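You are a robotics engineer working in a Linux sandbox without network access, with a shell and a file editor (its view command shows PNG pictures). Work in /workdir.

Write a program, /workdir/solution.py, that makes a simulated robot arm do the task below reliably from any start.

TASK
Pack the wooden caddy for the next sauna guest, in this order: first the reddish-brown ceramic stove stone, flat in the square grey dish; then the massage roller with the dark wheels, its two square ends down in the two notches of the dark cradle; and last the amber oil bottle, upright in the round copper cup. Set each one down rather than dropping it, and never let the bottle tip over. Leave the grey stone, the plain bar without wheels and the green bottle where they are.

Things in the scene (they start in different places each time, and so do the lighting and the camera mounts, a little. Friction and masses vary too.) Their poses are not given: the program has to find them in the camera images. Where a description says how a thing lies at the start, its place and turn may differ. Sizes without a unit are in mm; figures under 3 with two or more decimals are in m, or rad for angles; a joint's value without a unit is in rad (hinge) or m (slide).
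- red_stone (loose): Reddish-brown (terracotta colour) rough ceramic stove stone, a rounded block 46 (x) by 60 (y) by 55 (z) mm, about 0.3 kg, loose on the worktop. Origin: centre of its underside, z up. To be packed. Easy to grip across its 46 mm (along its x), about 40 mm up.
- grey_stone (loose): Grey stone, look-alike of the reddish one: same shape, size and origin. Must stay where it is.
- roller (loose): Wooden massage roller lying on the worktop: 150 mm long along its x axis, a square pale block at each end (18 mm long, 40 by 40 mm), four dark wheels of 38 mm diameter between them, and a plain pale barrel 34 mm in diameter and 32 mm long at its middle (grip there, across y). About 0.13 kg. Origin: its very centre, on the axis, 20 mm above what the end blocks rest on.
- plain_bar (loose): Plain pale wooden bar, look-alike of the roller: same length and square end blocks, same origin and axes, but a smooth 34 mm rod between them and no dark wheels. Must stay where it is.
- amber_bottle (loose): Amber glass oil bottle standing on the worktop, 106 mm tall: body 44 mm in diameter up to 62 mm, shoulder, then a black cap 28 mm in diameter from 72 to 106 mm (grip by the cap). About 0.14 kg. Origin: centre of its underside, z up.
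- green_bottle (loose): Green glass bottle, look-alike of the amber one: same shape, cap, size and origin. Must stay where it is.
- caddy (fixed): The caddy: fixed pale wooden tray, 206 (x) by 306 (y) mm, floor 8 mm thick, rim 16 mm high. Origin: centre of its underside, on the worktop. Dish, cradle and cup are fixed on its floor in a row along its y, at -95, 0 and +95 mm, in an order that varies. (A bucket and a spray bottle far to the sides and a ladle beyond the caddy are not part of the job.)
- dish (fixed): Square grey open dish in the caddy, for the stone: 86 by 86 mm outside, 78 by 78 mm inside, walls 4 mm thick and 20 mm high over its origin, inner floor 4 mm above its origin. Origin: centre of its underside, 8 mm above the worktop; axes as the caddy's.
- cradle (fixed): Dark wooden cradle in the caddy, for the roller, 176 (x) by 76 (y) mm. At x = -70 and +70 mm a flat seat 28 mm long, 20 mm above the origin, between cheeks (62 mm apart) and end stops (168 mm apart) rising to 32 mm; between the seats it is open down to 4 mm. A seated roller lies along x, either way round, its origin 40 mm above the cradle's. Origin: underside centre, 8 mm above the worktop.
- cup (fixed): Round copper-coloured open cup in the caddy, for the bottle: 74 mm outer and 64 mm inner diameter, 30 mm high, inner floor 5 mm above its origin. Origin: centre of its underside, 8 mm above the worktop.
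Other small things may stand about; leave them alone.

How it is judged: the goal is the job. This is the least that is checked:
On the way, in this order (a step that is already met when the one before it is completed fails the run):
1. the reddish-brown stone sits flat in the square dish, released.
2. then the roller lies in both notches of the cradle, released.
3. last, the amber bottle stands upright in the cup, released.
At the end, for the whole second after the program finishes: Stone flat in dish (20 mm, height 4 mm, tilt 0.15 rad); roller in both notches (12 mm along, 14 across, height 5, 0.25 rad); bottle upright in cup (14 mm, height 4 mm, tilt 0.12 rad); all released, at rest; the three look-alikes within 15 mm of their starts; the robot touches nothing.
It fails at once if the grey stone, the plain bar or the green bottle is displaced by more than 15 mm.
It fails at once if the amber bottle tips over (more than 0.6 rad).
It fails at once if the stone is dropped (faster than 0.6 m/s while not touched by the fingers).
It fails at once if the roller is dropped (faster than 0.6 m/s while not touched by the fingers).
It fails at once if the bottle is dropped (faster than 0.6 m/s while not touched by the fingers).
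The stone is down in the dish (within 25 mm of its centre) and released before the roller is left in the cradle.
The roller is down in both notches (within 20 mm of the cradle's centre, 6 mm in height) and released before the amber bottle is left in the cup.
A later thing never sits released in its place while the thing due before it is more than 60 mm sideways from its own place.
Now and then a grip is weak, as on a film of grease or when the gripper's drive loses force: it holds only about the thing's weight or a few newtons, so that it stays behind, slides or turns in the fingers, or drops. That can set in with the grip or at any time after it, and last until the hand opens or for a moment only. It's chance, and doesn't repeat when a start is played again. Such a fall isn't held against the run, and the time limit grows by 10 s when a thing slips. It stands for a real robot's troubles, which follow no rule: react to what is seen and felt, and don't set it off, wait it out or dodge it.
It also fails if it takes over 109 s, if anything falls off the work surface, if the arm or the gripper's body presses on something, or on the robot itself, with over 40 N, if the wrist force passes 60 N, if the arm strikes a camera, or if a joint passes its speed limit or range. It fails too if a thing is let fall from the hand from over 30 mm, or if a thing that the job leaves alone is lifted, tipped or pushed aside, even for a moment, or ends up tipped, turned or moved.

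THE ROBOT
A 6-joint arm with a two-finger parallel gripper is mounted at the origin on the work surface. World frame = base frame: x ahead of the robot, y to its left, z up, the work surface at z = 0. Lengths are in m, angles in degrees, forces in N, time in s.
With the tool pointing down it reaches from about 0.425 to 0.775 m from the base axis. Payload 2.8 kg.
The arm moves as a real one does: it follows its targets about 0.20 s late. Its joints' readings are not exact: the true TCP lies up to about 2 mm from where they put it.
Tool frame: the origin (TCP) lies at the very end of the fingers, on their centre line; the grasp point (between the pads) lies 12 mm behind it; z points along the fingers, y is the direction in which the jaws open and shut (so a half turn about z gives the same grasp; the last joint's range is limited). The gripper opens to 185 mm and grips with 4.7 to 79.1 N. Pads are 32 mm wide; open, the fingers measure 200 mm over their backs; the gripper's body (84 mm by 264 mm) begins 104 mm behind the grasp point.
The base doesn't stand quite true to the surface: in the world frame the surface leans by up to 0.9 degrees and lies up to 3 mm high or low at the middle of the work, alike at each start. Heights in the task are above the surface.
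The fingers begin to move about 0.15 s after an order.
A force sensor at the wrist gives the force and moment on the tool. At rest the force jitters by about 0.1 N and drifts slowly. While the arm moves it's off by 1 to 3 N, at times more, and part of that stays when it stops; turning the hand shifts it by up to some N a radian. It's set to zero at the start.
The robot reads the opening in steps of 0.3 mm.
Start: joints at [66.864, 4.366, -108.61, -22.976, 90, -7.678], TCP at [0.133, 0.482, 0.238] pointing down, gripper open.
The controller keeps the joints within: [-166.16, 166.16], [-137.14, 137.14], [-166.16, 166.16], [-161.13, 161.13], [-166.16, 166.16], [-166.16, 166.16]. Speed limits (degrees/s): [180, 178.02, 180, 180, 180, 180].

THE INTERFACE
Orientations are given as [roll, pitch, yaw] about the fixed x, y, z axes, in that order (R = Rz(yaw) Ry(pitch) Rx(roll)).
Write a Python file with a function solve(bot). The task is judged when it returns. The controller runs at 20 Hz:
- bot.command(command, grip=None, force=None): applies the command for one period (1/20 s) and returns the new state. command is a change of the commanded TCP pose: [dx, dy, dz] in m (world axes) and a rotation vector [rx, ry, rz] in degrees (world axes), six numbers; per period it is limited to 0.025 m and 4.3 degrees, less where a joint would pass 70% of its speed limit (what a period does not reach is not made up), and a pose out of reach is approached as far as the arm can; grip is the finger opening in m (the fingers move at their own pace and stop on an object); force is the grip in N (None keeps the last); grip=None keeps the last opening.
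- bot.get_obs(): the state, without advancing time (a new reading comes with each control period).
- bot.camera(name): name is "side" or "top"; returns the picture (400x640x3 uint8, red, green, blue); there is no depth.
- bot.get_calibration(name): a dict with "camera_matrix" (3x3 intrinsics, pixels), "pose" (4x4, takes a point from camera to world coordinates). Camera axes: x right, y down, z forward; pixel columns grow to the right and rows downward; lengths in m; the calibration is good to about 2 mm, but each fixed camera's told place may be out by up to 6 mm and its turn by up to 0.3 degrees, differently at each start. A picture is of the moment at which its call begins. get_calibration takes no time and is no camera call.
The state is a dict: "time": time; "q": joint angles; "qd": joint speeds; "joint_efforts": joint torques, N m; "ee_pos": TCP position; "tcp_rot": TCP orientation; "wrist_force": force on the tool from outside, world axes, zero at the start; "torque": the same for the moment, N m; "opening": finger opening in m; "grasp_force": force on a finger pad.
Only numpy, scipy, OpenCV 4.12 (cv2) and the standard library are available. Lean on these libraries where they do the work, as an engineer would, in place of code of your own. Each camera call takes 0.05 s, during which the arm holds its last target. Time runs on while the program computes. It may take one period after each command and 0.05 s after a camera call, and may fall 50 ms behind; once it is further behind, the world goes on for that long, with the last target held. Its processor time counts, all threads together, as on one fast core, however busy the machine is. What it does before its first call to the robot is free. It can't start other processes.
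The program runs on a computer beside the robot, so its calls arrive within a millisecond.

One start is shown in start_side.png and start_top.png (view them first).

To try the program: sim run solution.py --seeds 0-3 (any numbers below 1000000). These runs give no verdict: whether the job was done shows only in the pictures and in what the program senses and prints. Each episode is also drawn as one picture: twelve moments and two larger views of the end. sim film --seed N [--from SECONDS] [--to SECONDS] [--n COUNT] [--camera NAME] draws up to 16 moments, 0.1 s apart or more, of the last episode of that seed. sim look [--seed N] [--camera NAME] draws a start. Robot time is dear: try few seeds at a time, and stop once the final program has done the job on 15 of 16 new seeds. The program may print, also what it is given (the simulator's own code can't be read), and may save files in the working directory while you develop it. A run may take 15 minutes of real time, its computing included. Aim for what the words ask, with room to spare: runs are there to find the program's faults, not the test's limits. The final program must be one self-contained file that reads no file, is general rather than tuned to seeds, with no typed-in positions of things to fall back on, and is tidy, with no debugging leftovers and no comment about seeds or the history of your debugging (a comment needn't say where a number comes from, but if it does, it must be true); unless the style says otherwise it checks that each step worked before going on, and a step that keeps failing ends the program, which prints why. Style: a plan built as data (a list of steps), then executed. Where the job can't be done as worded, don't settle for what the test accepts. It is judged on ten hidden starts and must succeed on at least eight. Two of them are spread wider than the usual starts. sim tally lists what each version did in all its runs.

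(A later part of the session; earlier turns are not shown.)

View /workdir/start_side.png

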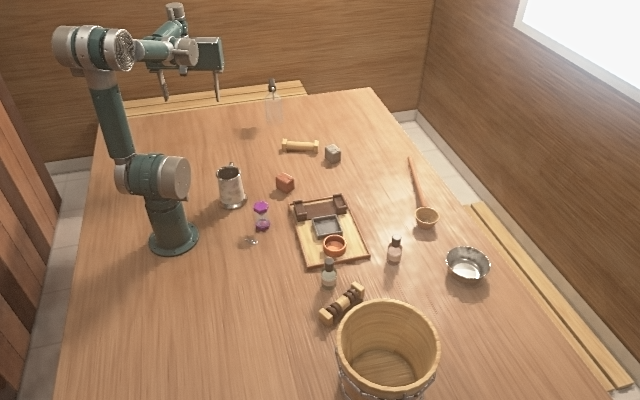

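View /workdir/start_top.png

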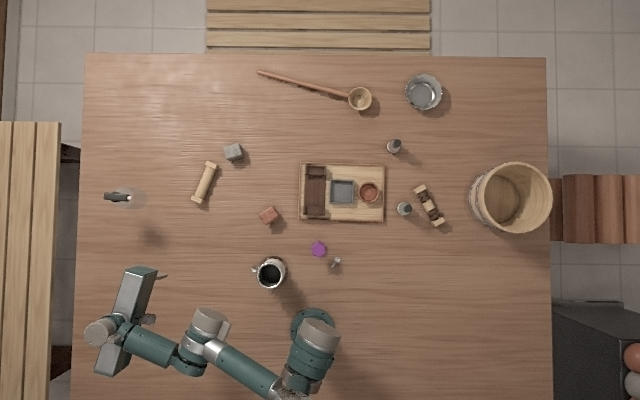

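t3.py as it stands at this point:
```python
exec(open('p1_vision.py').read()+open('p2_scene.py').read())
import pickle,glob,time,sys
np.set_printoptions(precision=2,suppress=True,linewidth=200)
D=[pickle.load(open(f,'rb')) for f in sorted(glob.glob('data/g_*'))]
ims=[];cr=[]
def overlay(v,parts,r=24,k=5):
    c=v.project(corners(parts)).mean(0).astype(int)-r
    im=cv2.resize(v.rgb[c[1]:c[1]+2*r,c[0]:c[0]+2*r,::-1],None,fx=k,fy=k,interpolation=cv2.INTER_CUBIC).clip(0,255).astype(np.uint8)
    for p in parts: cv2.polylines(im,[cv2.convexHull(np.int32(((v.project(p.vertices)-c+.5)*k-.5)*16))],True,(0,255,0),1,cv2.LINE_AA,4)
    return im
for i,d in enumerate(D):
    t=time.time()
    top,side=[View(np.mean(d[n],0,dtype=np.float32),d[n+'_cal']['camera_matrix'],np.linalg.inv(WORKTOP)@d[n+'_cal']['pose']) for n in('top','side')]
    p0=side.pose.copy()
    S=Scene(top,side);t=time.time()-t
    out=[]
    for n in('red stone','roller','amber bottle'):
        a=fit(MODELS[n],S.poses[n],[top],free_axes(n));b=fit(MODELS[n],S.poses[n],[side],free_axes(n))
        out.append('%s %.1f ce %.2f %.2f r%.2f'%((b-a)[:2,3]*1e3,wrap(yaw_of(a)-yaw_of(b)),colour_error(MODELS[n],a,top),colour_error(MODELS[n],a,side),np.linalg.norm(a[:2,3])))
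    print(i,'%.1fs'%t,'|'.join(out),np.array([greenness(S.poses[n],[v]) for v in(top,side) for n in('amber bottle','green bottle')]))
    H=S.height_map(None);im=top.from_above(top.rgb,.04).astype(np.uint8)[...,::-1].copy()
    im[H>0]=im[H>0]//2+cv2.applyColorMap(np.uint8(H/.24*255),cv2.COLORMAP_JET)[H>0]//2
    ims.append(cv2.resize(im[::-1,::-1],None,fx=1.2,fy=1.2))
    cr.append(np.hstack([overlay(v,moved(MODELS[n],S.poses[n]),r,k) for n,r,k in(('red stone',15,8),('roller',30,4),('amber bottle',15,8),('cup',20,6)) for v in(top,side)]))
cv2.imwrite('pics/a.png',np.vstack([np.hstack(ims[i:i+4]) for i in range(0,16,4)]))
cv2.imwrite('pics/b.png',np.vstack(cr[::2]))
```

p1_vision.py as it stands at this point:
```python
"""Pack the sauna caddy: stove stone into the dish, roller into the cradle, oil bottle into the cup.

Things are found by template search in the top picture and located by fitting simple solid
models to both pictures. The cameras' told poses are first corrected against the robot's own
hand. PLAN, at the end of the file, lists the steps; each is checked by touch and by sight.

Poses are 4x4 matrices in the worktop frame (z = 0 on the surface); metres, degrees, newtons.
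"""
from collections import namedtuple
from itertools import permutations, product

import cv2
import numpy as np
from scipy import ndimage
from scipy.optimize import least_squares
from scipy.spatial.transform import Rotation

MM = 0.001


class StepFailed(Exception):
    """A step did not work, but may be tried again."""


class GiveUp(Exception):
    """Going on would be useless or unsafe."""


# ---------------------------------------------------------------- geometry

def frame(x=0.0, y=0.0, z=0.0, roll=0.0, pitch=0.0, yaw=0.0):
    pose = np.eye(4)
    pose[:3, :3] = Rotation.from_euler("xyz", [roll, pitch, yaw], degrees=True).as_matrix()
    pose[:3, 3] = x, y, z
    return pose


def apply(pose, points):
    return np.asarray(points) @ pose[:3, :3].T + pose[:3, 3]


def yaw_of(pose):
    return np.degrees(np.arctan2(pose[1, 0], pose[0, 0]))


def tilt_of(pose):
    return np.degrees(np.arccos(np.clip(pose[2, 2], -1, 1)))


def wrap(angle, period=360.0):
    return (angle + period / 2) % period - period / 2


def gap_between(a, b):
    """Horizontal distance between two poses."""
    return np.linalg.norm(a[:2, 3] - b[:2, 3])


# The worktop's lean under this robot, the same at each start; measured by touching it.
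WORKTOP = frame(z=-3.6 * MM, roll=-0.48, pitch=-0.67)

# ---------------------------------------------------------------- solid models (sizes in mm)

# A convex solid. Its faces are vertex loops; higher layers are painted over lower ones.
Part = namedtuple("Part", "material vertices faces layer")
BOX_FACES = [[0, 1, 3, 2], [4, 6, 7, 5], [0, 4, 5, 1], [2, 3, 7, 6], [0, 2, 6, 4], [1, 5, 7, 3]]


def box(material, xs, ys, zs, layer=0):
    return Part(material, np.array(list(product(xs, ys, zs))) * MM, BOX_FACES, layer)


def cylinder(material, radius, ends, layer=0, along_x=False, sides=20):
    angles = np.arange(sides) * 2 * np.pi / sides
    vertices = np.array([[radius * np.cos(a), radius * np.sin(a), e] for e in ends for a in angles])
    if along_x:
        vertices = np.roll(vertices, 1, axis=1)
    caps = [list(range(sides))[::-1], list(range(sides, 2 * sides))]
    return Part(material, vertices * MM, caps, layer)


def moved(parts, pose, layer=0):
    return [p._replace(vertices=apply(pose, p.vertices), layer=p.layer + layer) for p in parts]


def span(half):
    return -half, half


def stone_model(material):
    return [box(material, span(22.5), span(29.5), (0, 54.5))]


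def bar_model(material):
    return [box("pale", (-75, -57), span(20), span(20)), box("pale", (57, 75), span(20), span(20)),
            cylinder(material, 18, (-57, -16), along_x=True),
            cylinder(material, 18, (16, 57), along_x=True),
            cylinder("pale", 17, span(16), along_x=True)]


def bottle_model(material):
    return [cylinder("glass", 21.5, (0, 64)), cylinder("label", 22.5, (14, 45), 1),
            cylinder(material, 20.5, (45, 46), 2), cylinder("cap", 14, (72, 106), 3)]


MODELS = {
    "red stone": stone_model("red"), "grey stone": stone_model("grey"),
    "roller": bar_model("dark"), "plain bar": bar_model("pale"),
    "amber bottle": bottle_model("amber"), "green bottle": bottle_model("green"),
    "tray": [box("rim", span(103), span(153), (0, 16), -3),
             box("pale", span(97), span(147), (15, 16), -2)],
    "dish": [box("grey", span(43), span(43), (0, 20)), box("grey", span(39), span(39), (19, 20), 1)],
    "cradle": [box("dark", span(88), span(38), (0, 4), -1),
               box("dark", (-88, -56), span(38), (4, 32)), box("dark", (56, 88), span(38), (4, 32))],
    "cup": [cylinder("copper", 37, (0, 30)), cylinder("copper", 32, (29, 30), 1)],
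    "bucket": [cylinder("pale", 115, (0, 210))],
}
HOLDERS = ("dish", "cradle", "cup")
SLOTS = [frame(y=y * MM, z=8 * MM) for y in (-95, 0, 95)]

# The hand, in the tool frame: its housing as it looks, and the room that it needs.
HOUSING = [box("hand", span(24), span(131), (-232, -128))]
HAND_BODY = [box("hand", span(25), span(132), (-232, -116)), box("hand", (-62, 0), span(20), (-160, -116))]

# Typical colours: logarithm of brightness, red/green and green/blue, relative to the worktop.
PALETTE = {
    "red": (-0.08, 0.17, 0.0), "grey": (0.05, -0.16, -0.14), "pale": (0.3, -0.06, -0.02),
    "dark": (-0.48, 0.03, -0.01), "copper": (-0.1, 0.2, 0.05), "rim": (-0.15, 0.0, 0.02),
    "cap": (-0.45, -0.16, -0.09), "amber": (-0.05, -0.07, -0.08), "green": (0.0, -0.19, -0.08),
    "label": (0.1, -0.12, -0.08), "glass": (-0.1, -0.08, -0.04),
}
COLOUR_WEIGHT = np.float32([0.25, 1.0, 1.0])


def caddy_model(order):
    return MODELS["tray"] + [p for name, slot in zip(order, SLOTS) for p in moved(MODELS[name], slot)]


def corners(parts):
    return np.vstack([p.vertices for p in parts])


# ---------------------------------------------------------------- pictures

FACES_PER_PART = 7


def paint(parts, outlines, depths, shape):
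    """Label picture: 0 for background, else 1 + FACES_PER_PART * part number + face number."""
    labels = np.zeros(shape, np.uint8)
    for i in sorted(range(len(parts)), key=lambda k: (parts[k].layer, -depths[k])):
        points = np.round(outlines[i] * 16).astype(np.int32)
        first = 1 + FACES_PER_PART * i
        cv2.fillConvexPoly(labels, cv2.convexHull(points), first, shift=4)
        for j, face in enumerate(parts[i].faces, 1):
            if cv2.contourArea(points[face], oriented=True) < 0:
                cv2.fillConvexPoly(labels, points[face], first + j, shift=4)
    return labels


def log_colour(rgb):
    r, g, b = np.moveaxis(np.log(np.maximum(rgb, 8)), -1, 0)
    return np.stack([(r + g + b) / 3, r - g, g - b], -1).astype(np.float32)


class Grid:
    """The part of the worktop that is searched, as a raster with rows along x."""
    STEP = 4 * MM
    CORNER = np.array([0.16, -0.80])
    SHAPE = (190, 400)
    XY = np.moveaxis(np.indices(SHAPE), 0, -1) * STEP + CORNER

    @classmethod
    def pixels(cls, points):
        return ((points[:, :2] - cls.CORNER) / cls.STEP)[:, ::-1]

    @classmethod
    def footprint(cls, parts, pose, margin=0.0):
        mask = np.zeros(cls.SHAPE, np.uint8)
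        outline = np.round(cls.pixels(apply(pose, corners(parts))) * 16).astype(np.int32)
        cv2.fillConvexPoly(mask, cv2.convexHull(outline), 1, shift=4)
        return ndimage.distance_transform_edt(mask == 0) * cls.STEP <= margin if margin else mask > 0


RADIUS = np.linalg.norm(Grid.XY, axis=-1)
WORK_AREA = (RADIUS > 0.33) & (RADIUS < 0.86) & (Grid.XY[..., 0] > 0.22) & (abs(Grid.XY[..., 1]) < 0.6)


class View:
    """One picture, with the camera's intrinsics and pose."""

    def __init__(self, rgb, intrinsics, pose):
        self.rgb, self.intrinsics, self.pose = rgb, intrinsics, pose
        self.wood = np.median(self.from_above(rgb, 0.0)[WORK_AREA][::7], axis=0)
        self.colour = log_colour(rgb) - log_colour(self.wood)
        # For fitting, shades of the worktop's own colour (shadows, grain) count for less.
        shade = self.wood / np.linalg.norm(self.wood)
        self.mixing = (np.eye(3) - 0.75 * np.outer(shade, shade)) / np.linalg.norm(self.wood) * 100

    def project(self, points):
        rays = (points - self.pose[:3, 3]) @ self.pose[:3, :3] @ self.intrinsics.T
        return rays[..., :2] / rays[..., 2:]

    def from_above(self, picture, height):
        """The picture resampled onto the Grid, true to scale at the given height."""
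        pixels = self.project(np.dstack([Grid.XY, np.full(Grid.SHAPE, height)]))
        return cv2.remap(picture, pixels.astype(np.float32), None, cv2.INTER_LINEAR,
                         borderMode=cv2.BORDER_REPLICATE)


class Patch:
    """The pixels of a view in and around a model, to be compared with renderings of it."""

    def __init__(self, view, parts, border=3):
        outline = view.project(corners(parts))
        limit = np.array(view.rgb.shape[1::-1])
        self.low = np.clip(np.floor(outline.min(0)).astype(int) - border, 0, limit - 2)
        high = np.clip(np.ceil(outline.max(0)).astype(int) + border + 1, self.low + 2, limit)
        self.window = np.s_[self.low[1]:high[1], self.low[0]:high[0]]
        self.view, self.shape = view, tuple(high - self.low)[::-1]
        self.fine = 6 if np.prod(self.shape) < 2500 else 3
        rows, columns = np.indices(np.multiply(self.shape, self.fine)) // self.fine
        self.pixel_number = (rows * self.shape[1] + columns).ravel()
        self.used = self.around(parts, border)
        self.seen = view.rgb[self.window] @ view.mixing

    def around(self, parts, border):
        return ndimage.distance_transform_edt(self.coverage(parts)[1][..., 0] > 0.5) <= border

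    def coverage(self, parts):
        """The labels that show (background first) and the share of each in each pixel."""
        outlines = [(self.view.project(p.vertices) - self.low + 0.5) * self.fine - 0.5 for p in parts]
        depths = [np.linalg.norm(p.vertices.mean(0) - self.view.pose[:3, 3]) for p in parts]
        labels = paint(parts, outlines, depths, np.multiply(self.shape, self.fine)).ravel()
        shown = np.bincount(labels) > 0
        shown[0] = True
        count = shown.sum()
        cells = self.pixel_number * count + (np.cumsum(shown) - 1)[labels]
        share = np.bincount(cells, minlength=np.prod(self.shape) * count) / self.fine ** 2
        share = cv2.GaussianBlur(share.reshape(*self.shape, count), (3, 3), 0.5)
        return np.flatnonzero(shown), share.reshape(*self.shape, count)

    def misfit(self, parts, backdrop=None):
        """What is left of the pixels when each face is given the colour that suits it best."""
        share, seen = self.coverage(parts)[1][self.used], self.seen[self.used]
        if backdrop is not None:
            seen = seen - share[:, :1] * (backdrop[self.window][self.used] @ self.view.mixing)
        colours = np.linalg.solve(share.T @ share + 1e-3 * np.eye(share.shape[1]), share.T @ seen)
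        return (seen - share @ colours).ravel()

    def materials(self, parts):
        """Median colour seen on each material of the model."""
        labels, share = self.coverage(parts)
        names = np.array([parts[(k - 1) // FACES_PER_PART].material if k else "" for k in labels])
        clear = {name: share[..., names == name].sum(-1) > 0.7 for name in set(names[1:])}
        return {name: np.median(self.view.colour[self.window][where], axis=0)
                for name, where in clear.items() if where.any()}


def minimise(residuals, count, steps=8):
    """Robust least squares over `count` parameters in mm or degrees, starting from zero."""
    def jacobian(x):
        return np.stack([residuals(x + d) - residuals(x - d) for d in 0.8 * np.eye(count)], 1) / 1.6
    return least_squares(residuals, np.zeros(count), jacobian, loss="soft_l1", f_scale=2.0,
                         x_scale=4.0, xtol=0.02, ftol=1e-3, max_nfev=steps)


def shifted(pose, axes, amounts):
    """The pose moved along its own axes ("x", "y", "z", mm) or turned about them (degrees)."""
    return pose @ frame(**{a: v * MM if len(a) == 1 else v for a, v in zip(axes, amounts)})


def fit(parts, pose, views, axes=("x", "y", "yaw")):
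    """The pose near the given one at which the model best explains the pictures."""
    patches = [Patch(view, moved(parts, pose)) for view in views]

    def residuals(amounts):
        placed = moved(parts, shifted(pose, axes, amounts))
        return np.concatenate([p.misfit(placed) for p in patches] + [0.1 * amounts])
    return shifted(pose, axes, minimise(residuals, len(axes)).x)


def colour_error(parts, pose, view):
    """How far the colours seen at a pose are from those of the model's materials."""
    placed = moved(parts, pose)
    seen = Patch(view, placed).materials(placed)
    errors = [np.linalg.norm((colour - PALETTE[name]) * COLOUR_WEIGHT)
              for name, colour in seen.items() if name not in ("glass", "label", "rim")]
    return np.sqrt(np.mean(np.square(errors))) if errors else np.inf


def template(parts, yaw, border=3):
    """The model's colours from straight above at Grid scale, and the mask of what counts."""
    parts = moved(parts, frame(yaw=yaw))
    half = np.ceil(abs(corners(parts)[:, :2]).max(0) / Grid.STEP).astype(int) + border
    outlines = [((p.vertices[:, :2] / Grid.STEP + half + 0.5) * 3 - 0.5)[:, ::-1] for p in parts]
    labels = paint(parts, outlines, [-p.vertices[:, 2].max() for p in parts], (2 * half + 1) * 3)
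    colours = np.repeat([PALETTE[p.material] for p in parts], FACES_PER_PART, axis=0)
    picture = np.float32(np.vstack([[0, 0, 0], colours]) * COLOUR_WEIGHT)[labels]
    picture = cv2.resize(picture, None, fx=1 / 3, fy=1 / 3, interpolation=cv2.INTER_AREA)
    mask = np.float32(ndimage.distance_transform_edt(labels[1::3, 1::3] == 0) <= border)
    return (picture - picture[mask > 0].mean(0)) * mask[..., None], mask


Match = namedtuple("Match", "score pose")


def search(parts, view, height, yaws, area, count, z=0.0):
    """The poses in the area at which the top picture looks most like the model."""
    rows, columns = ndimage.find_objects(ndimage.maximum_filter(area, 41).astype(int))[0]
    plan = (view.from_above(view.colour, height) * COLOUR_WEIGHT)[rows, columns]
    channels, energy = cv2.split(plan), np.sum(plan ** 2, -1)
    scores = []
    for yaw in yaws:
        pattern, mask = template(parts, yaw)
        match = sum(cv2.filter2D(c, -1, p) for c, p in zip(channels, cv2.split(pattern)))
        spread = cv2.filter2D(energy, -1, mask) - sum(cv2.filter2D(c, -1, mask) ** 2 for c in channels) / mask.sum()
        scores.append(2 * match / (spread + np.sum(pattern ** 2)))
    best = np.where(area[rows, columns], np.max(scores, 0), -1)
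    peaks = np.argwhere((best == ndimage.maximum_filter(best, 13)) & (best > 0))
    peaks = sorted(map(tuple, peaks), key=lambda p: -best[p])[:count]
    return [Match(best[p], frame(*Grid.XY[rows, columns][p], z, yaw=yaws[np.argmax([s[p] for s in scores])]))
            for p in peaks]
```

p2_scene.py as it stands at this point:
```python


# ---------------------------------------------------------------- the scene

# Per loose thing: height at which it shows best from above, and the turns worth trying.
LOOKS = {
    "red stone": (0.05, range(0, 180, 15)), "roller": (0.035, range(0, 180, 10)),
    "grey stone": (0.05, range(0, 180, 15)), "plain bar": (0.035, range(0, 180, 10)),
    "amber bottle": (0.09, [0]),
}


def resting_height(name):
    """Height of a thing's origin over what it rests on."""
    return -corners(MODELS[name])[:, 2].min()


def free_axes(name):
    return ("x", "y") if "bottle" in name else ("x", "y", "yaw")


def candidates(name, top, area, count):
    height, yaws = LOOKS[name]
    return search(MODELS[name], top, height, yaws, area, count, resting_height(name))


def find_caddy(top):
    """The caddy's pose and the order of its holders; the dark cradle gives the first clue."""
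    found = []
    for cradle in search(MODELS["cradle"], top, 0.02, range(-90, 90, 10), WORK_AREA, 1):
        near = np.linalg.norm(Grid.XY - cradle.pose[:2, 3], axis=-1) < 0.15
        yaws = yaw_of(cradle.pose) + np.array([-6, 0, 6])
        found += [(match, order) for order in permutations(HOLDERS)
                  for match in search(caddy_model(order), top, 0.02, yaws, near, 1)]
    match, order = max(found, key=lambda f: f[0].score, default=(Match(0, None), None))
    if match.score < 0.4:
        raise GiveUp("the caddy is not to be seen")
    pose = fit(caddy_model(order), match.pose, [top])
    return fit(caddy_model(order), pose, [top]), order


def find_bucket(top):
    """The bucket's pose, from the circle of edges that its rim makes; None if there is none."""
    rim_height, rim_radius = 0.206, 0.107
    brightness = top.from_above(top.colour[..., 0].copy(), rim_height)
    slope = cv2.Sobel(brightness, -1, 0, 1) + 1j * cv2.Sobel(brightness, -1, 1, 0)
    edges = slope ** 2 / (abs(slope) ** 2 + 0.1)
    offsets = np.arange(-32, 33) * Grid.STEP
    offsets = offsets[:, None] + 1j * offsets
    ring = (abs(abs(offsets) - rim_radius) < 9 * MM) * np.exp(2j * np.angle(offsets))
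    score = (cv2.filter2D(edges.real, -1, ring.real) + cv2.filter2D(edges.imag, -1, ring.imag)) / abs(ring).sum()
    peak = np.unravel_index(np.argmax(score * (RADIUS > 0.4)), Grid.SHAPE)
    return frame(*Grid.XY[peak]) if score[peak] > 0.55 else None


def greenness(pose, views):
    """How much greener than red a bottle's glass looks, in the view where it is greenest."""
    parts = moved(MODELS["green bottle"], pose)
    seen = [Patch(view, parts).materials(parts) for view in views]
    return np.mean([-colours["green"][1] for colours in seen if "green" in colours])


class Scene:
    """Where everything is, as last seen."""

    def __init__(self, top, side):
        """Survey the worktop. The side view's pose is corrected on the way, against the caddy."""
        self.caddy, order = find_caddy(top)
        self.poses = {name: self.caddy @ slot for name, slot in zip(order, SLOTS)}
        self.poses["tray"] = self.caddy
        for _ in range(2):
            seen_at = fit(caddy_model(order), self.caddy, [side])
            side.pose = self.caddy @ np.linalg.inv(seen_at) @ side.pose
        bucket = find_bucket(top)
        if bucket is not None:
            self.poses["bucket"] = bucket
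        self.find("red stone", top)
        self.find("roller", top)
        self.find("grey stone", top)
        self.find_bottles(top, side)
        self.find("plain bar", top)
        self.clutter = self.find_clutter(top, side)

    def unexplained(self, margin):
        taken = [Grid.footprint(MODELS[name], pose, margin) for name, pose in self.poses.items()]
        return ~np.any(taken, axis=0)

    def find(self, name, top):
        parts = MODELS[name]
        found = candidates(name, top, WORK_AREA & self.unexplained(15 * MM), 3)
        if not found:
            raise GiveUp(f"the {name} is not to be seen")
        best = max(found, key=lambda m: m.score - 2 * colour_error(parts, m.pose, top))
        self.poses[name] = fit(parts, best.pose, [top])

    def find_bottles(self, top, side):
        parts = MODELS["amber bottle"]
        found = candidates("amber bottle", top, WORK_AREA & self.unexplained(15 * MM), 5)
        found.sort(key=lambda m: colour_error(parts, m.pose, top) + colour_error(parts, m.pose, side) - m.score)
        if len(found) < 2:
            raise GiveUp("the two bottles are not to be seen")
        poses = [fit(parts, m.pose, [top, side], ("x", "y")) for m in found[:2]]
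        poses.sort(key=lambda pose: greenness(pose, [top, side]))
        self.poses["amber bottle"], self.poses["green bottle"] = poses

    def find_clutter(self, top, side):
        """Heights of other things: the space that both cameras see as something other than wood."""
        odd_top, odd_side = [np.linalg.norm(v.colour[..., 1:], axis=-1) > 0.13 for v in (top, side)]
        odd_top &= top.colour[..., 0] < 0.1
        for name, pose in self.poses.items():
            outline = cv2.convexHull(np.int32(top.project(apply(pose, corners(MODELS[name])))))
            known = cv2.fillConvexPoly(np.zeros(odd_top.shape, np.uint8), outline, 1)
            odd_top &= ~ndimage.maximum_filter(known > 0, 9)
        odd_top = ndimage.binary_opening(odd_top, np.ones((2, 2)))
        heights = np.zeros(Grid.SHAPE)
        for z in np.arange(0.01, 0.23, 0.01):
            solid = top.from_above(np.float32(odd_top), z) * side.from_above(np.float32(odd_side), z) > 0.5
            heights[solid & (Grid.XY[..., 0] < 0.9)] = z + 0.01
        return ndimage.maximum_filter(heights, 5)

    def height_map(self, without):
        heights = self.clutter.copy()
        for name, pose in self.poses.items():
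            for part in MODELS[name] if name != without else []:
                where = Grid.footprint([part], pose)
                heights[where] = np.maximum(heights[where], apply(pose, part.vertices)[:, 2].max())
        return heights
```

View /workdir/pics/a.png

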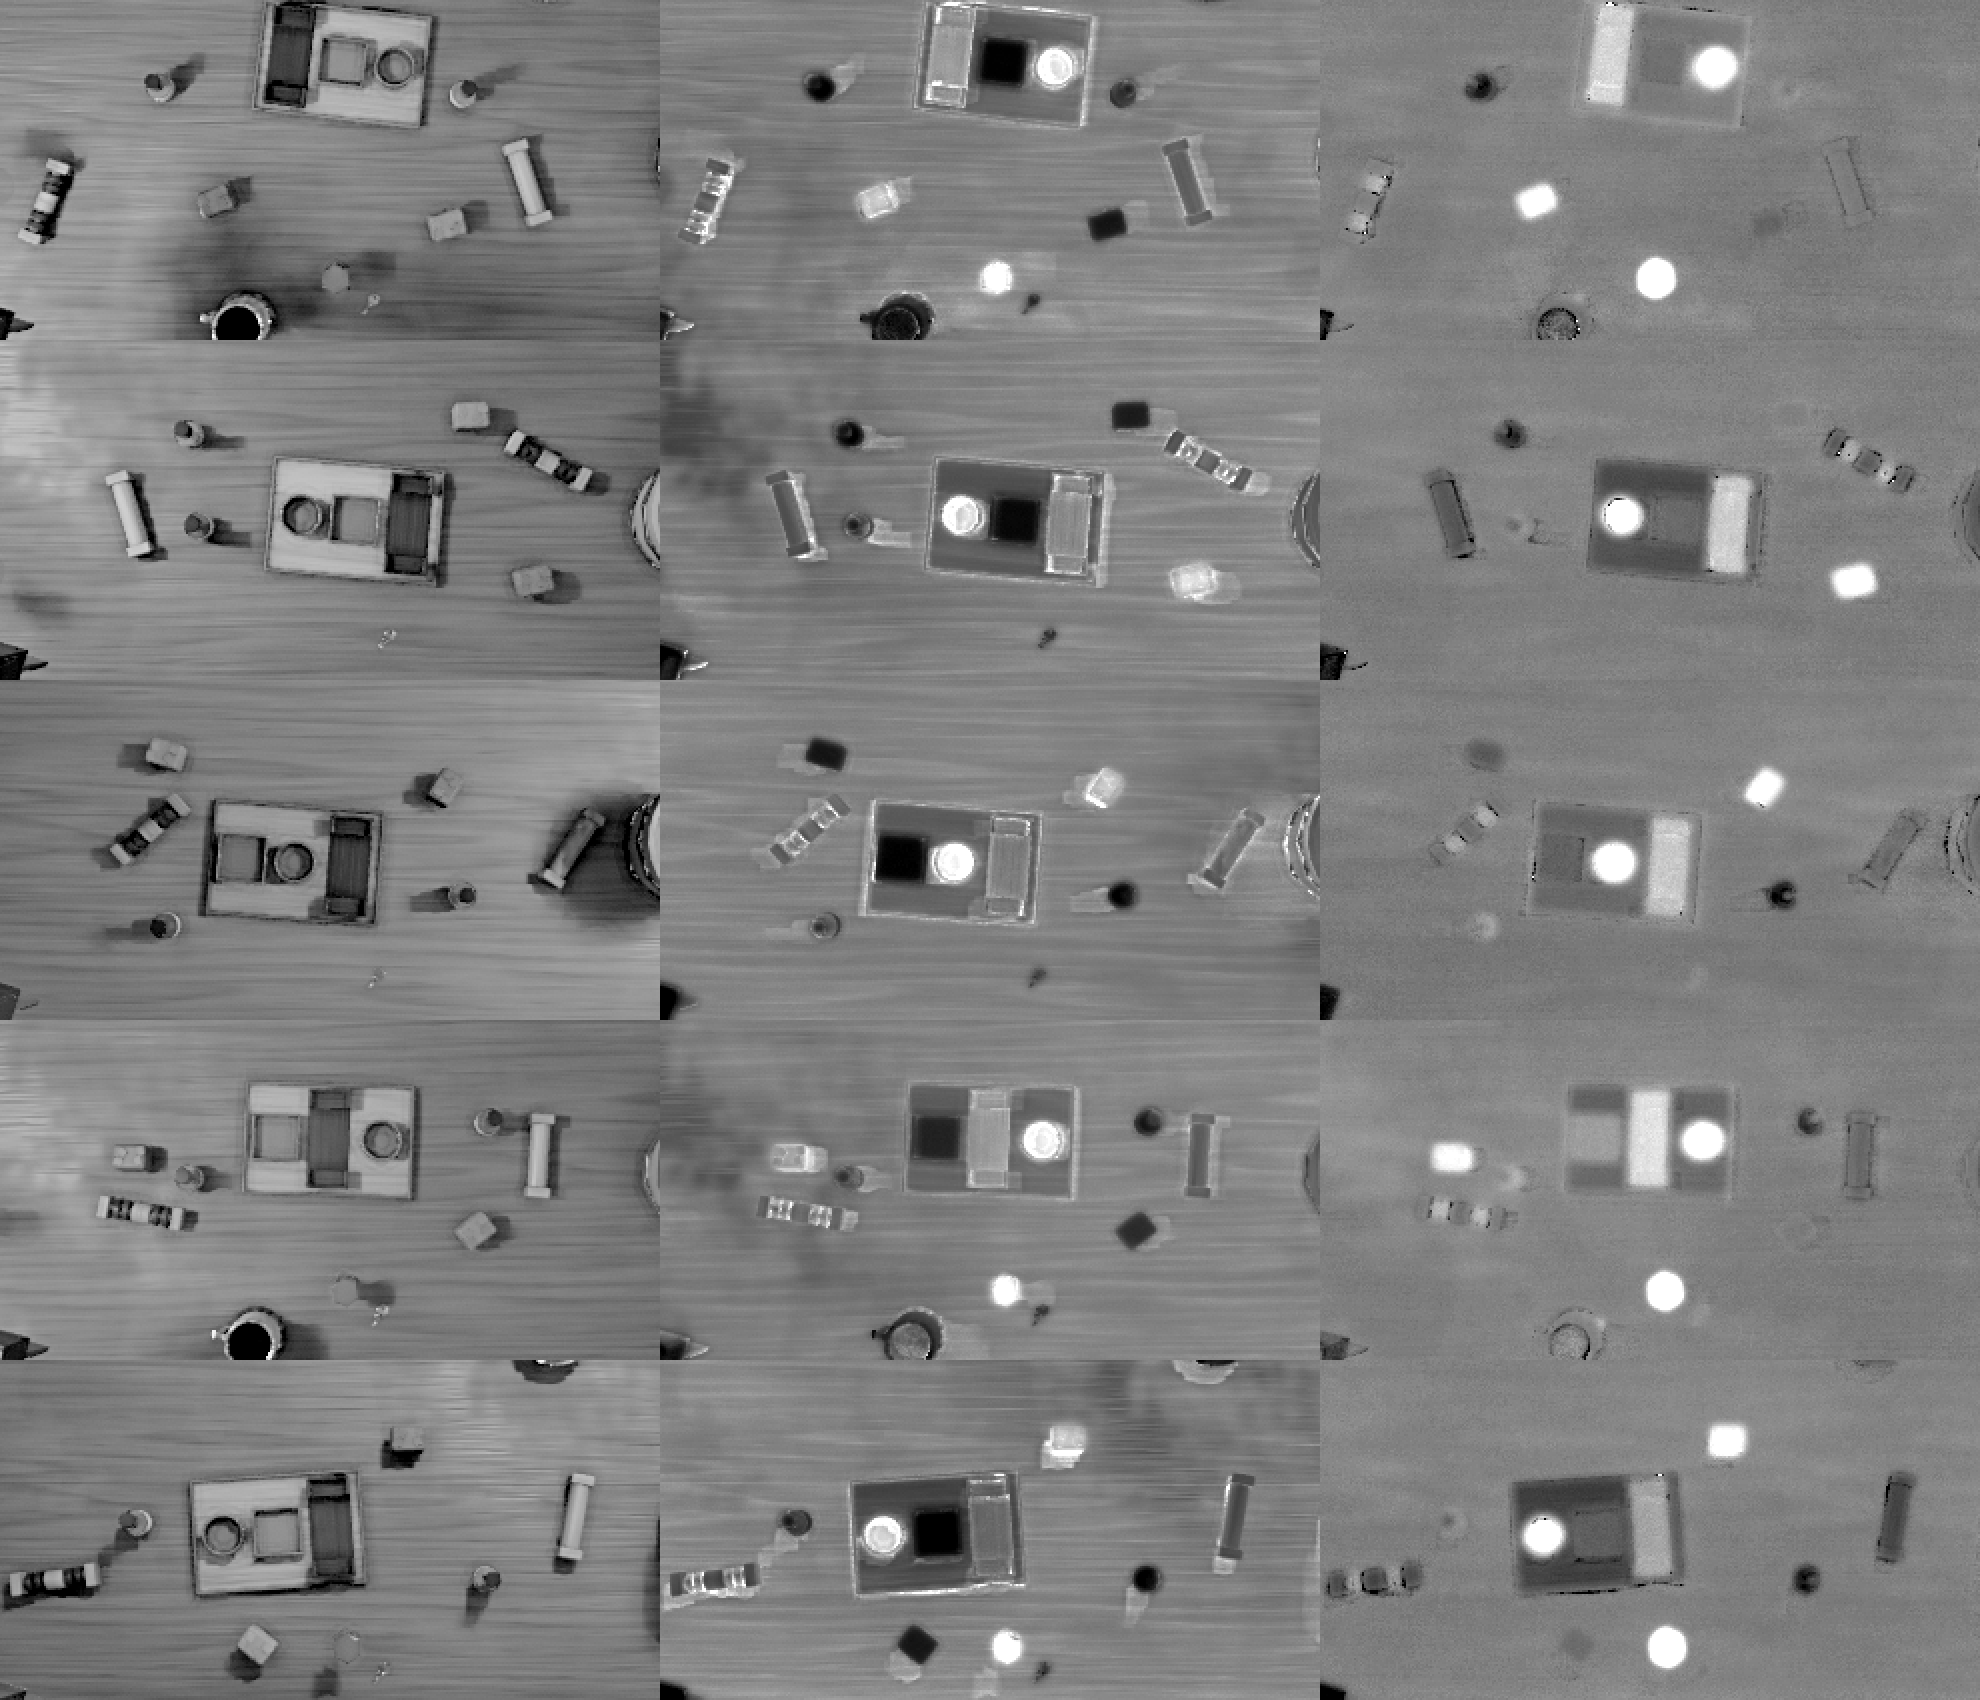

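```bash
cd /workdir; python3 - <<'E'
s=open('p1_vision.py').read()
a=s.index('def log_colour');b=s.index('class Grid')
s=s[:a]+s[b:]
a=s.index('        self.wood = np');b=s.index('    def project')
s=s[:a]+'''        wood = np.median(self.from_above(rgb, 0.0)[WORK_AREA][::7], axis=0)
        # Brightness, warmth and redness against the worktop. Redness is blind to shadow and glare.
        red_green, green_blue = np.array([1, -1, 0]), np.array([0, 1, -1])
        redness = red_green - green_blue * (wood @ red_green) / (wood @ green_blue)
        mixing = np.stack([[0.3, 0.59, 0.11], red_green + green_blue, redness], 1) / wood.mean()
        self.linear = np.float32((rgb - wood) @ mixing)
        self.colour = self.linear.copy()
        self.colour[..., 0] = np.log(np.maximum(1 + self.linear[..., 0], 0.1))

'''+s[b:]
s=s.replace("self.seen = view.rgb[self.window] @ view.mixing","self.seen = view.linear[self.window]")
s=s.replace("        share = cv2.GaussianBlur(share.reshape(*self.shape, count), (3, 3), 0.5)\n","")
a=s.index('        share, seen = self.cov');b=s.index('    def materials')
s=s[:a]+'''        sharp, left = self.coverage(parts)[1], []
        for channels, blur in (([0], 0.45), ([1, 2], 1.1)):  # the cameras blur hue more than brightness
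            share = cv2.GaussianBlur(sharp, (5, 5), blur).reshape(sharp.shape)[self.used]
            seen = self.seen[self.used][:, channels]
            if backdrop is not None:
                seen = seen - share[:, :1] * backdrop.linear[self.window][self.used][:, channels]
            colours = np.linalg.solve(share.T @ share + 1e-3 * np.eye(share.shape[1]), share.T @ seen)
            left.append(seen - share @ colours)
        return (100 * COLOUR_WEIGHT * np.hstack(left)).ravel()

'''+s[b:]
s=s.replace("f_scale=2.0","f_scale=3.0").replace("[0.25, 1.0, 1.0]","[0.25, 0.5, 2.0]")
a=s.index('PALETTE = {');b=s.index('COLOUR_WEIGHT =')
s=s[:a]+'''PALETTE = {
    "red": (-0.08, 0.1, 0.17), "grey": (0.05, -0.3, 0.0), "pale": (0.3, 0.0, -0.03),
    "dark": (-0.48, -0.15, 0.05), "copper": (-0.1, 0.15, 0.15), "rim": (-0.15, 0.0, 0.0),
    "cap": (-0.45, -0.3, 0.0), "amber": (-0.05, -0.2, 0.02), "green": (0.0, -0.25, -0.1),
    "label": (0.1, -0.2, 0.0), "glass": (-0.1, -0.15, 0.0),
}
'''+s[b:]
open('p1_vision.py','w').write(s)
s=open('p2_scene.py').read()
s=s.replace('-colours["green"][1]','-colours["green"][2]')
open('p2_scene.py','w').write(s)
s=open('t3.py').read()
s=s.replace("    H=S.h","""    for n in S.poses:
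        if n=='bucket':continue
        for vn,v in(('top',top),('side',side)):
            pl=moved(MODELS[n],S.poses[n]) 
            if n=='tray': pl=moved(caddy_model(sorted(HOLDERS,key=lambda h:(np.linalg.inv(S.caddy)@S.poses[h])[1,3])),S.caddy)
            for k,c in Patch(v,pl).materials(pl).items(): COL.setdefault((n,str(k),vn),[]).append(c)
    H=S.h""").replace("ims=[];","COL={};ims=[];")+"\nfor k in sorted(COL): print(k,np.median(COL[k],0),np.std(COL[k],0))\n"
open('t3.py','w').write(s)
E
OPENBLAS_NUM_THREADS=1 python3 t3.py
```

View /workdir/pics/b.png

```text
0 4.5s [ 2.44 -3.61] 7.1 ce 0.02 0.15 r0.47|[ 2.15 -3.06] 1.5 ce 0.06 0.10 r0.64|[4.17 4.69] 0.0 ce 0.04 0.06 r0.66 [-0.01  0.01 -0.02  0.04]
1 4.7s [ 0.17 -2.4 ] -0.3 ce 0.05 0.11 r0.54|[ 2.68 -0.86] -2.0 ce 0.06 0.12 r0.69|[-1.24  1.5 ] 0.0 ce 0.05 0.08 r0.45 [-0.03 -0.   -0.05 -0.01]
2 4.8s [-0.77 -1.76] 3.8 ce 0.06 0.07 r0.48|[0.61 2.12] 0.3 ce 0.05 0.15 r0.66|[2.46 9.57] 0.0 ce 0.03 0.11 r0.51 [-0.01 -0.01 -0.01 -0.01]
3 4.9s [3.8  1.21] -6.0 ce 0.04 0.19 r0.53|[4.35 4.17] 0.2 ce 0.06 0.10 r0.69|[14.21 -5.33] 0.0 ce 0.10 0.06 r0.61 [ 0.    0.01 -0.01 -0.  ]
4 4.7s [ 3.65 -1.97] -1.9 ce 0.06 0.07 r0.53|[ 4.06 -1.39] -0.2 ce 0.05 0.08 r0.53|[0.04 0.06] 0.0 ce 0.09 0.12 r0.62 [-0.03 -0.   -0.05 -0.01]
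5 5.2s [2.22 6.58] -3.9 ce 0.08 0.22 r0.61|[0.82 3.19] -2.3 ce 0.11 0.13 r0.64|[2.75 7.36] 0.0 ce 0.02 0.13 r0.51 [-0.01 -0.01 -0.02 -0.02]
6 5.4s [0.19 0.42] -1.1 ce 0.03 0.13 r0.63|[ 6.71 -3.07] -1.1 ce 0.09 0.11 r0.52|[0.04 0.01] 0.0 ce 0.12 0.16 r0.85 [-0.01  0.01 -0.   -0.  ]
7 5.2s [1.74 0.94] -2.4 ce 0.05 0.09 r0.67|[ 0.54 -0.04] 0.4 ce 0.09 0.12 r0.51|[2.38 1.84] 0.0 ce 0.05 0.10 r0.50 [-0.02  0.   -0.02  0.  ]
8 5.6s [3.15 2.22] -3.2 ce 0.07 0.08 r0.70|[ 3.11 -0.49] 1.5 ce 0.03 0.05 r0.56|[ 0.54 -1.1 ] 0.0 ce 0.03 0.05 r0.47 [-0.01 -0.   -0.04 -0.  ]
9 5.2s [ 3.79 -5.62] 1.2 ce 0.02 0.09 r0.51|[ 7.25 -0.38] -1.8 ce 0.05 0.13 r0.68|[7.04 3.94] 0.0 ce 0.09 0.15 r0.46 [-0.01  0.    0.01  0.02]
10 4.9s [3.12 3.99] -2.2 ce 0.02 0.11 r0.49|[1.12 0.07] 0.3 ce 0.07 0.09 r0.60|[-1.16  3.72] 0.0 ce 0.04 0.05 r0.57 [-0.02 -0.03 -0.03 -0.01]
11 5.0s [4.28 6.55] 1.8 ce 0.05 0.05 r0.44|[4.12 5.78] -0.4 ce 0.05 0.06 r0.63|[-2.6   0.33] 0.0 ce 0.20 0.22 r0.58 [0.   0.   0.05 0.07]
12 5.0s [0.18 0.43] 1.2 ce 0.03 0.10 r0.61|[0.52 0.42] 0.1 ce 0.08 0.09 r0.60|[1.45 3.33] 0.0 ce 0.08 0.14 r0.45 [-0.02  0.   -0.04  0.01]
13 4.9s [ -4.59 -10.01] -4.1 ce 0.06 0.19 r0.65|[-1.91 -1.51] 0.3 ce 0.04 0.09 r0.56|[1.31 1.85] 0.0 ce 0.06 0.13 r0.56 [-0.03 -0.01 -0.05 -0.01]
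14 5.3s [-1.25  0.65] 1.2 ce 0.05 0.08 r0.67|[-0.79 -1.14] 0.1 ce 0.10 0.15 r0.65|[0.31 1.11] 0.0 ce 0.02 0.10 r0.62 [-0.01 -0.   -0.03  0.01]
15 4.9s [ 1.17 -0.19] 1.4 ce 0.09 0.20 r0.58|[-1.03 -0.77] 0.3 ce 0.06 0.06 r0.53|[1.81 0.37] 0.0 ce 0.05 0.08 r0.49 [-0.    0.   -0.03 -0.  ]
('amber bottle', 'amber', 'side') [-0.05 -0.23  0.02] [0.14 0.11 0.02]
('amber bottle', 'amber', 'top') [-0.13 -0.19  0.01] [0.12 0.08 0.01]
('amber bottle', 'cap', 'side') [-0.76 -0.27  0.  ] [0.42 0.12 0.02]
('amber bottle', 'cap', 'top') [-0.44 -0.26 -0.  ] [0.22 0.09 0.01]
('amber bottle', 'glass', 'side') [-0.61 -0.16  0.02] [0.34 0.06 0.05]
('amber bottle', 'glass', 'top') [-0.26 -0.05 -0.01] [0.25 0.07 0.01]
('amber bottle', 'label', 'side') [-0.21 -0.22  0.01] [0.24 0.08 0.06]
('amber bottle', 'label', 'top') [-0.07 -0.15  0.01] [0.18 0.07 0.01]
('cradle', 'dark', 'side') [-0.44 -0.22  0.06] [0.12 0.04 0.02]
('cradle', 'dark', 'top') [-0.44 -0.15  0.05] [0.08 0.03 0.02]
('cup', 'copper', 'side') [-0.47  0.06  0.18] [0.11 0.04 0.06]
('cup', 'copper', 'top') [-0.14  0.08  0.16] [0.09 0.04 0.03]
('dish', 'grey', 'side') [-0.16 -0.42 -0.02] [0.13 0.05 0.02]
('dish', 'grey', 'top') [-0.05 -0.37 -0.02] [0.1  0.03 0.02]
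('green bottle', 'cap', 'side') [ 0.02 -0.02 -0.  ] [0.28 0.1  0.04]
('green bottle', 'cap', 'top') [-0.45 -0.09  0.  ] [0.1  0.04 0.  ]
('green bottle', 'glass', 'side') [-0.09 -0.05  0.  ] [0.18 0.05 0.02]
('green bottle', 'glass', 'top') [-0.21 -0.01  0.01] [0.19 0.05 0.01]
('green bottle', 'green', 'side') [-0.01 -0.02  0.  ] [0.14 0.07 0.02]
('green bottle', 'green', 'top') [-0.08 -0.04 -0.  ] [0.19 0.04 0.01]
('green bottle', 'label', 'side') [-0.2  -0.09  0.  ] [0.24 0.07 0.03]
('green bottle', 'label', 'top') [-0.01 -0.01  0.  ] [0.19 0.04 0.01]
('grey stone', 'grey', 'side') [-0.13 -0.3  -0.01] [0.16 0.07 0.02]
('grey stone', 'grey', 'top') [ 0.07 -0.26 -0.02] [0.16 0.04 0.02]
('plain bar', 'pale', 'side') [ 0.05 -0.05 -0.07] [0.14 0.03 0.06]
('plain bar', 'pale', 'top') [ 0.27  0.03 -0.05] [0.12 0.04 0.03]
('red stone', 'red', 'side') [-0.31  0.04  0.18] [0.18 0.07 0.05]
('red stone', 'red', 'top') [0.   0.11 0.18] [0.07 0.03 0.02]
('roller', 'dark', 'side') [-0.57 -0.19  0.02] [0.17 0.05 0.02]
('roller', 'dark', 'top') [-0.49 -0.12  0.02] [0.12 0.03 0.01]
('roller', 'pale', 'side') [-0.01 -0.06 -0.05] [0.16 0.03 0.03]
('roller', 'pale', 'top') [ 0.28  0.01 -0.05] [0.09 0.03 0.02]
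('tray', 'copper', 'side') [-0.47  0.06  0.18] [0.12 0.04 0.06]
('tray', 'copper', 'top') [-0.14  0.08  0.16] [0.09 0.04 0.03]
('tray', 'dark', 'side') [-0.44 -0.22  0.06] [0.12 0.04 0.02]
('tray', 'dark', 'top') [-0.44 -0.15  0.05] [0.08 0.03 0.02]
('tray', 'grey', 'side') [-0.15 -0.43 -0.02] [0.13 0.05 0.02]
('tray', 'grey', 'top') [-0.05 -0.37 -0.02] [0.1  0.03 0.02]
('tray', 'pale', 'side') [ 0.25 -0.04 -0.16] [0.07 0.05 0.06]
('tray', 'pale', 'top') [ 0.24  0.03 -0.06] [0.08 0.03 0.03]
('tray', 'rim', 'side') [-0.39 -0.09  0.02] [0.17 0.04 0.01]
('tray', 'rim', 'top') [-0.16 -0.02  0.  ] [0.1  0.02 0.01]
```

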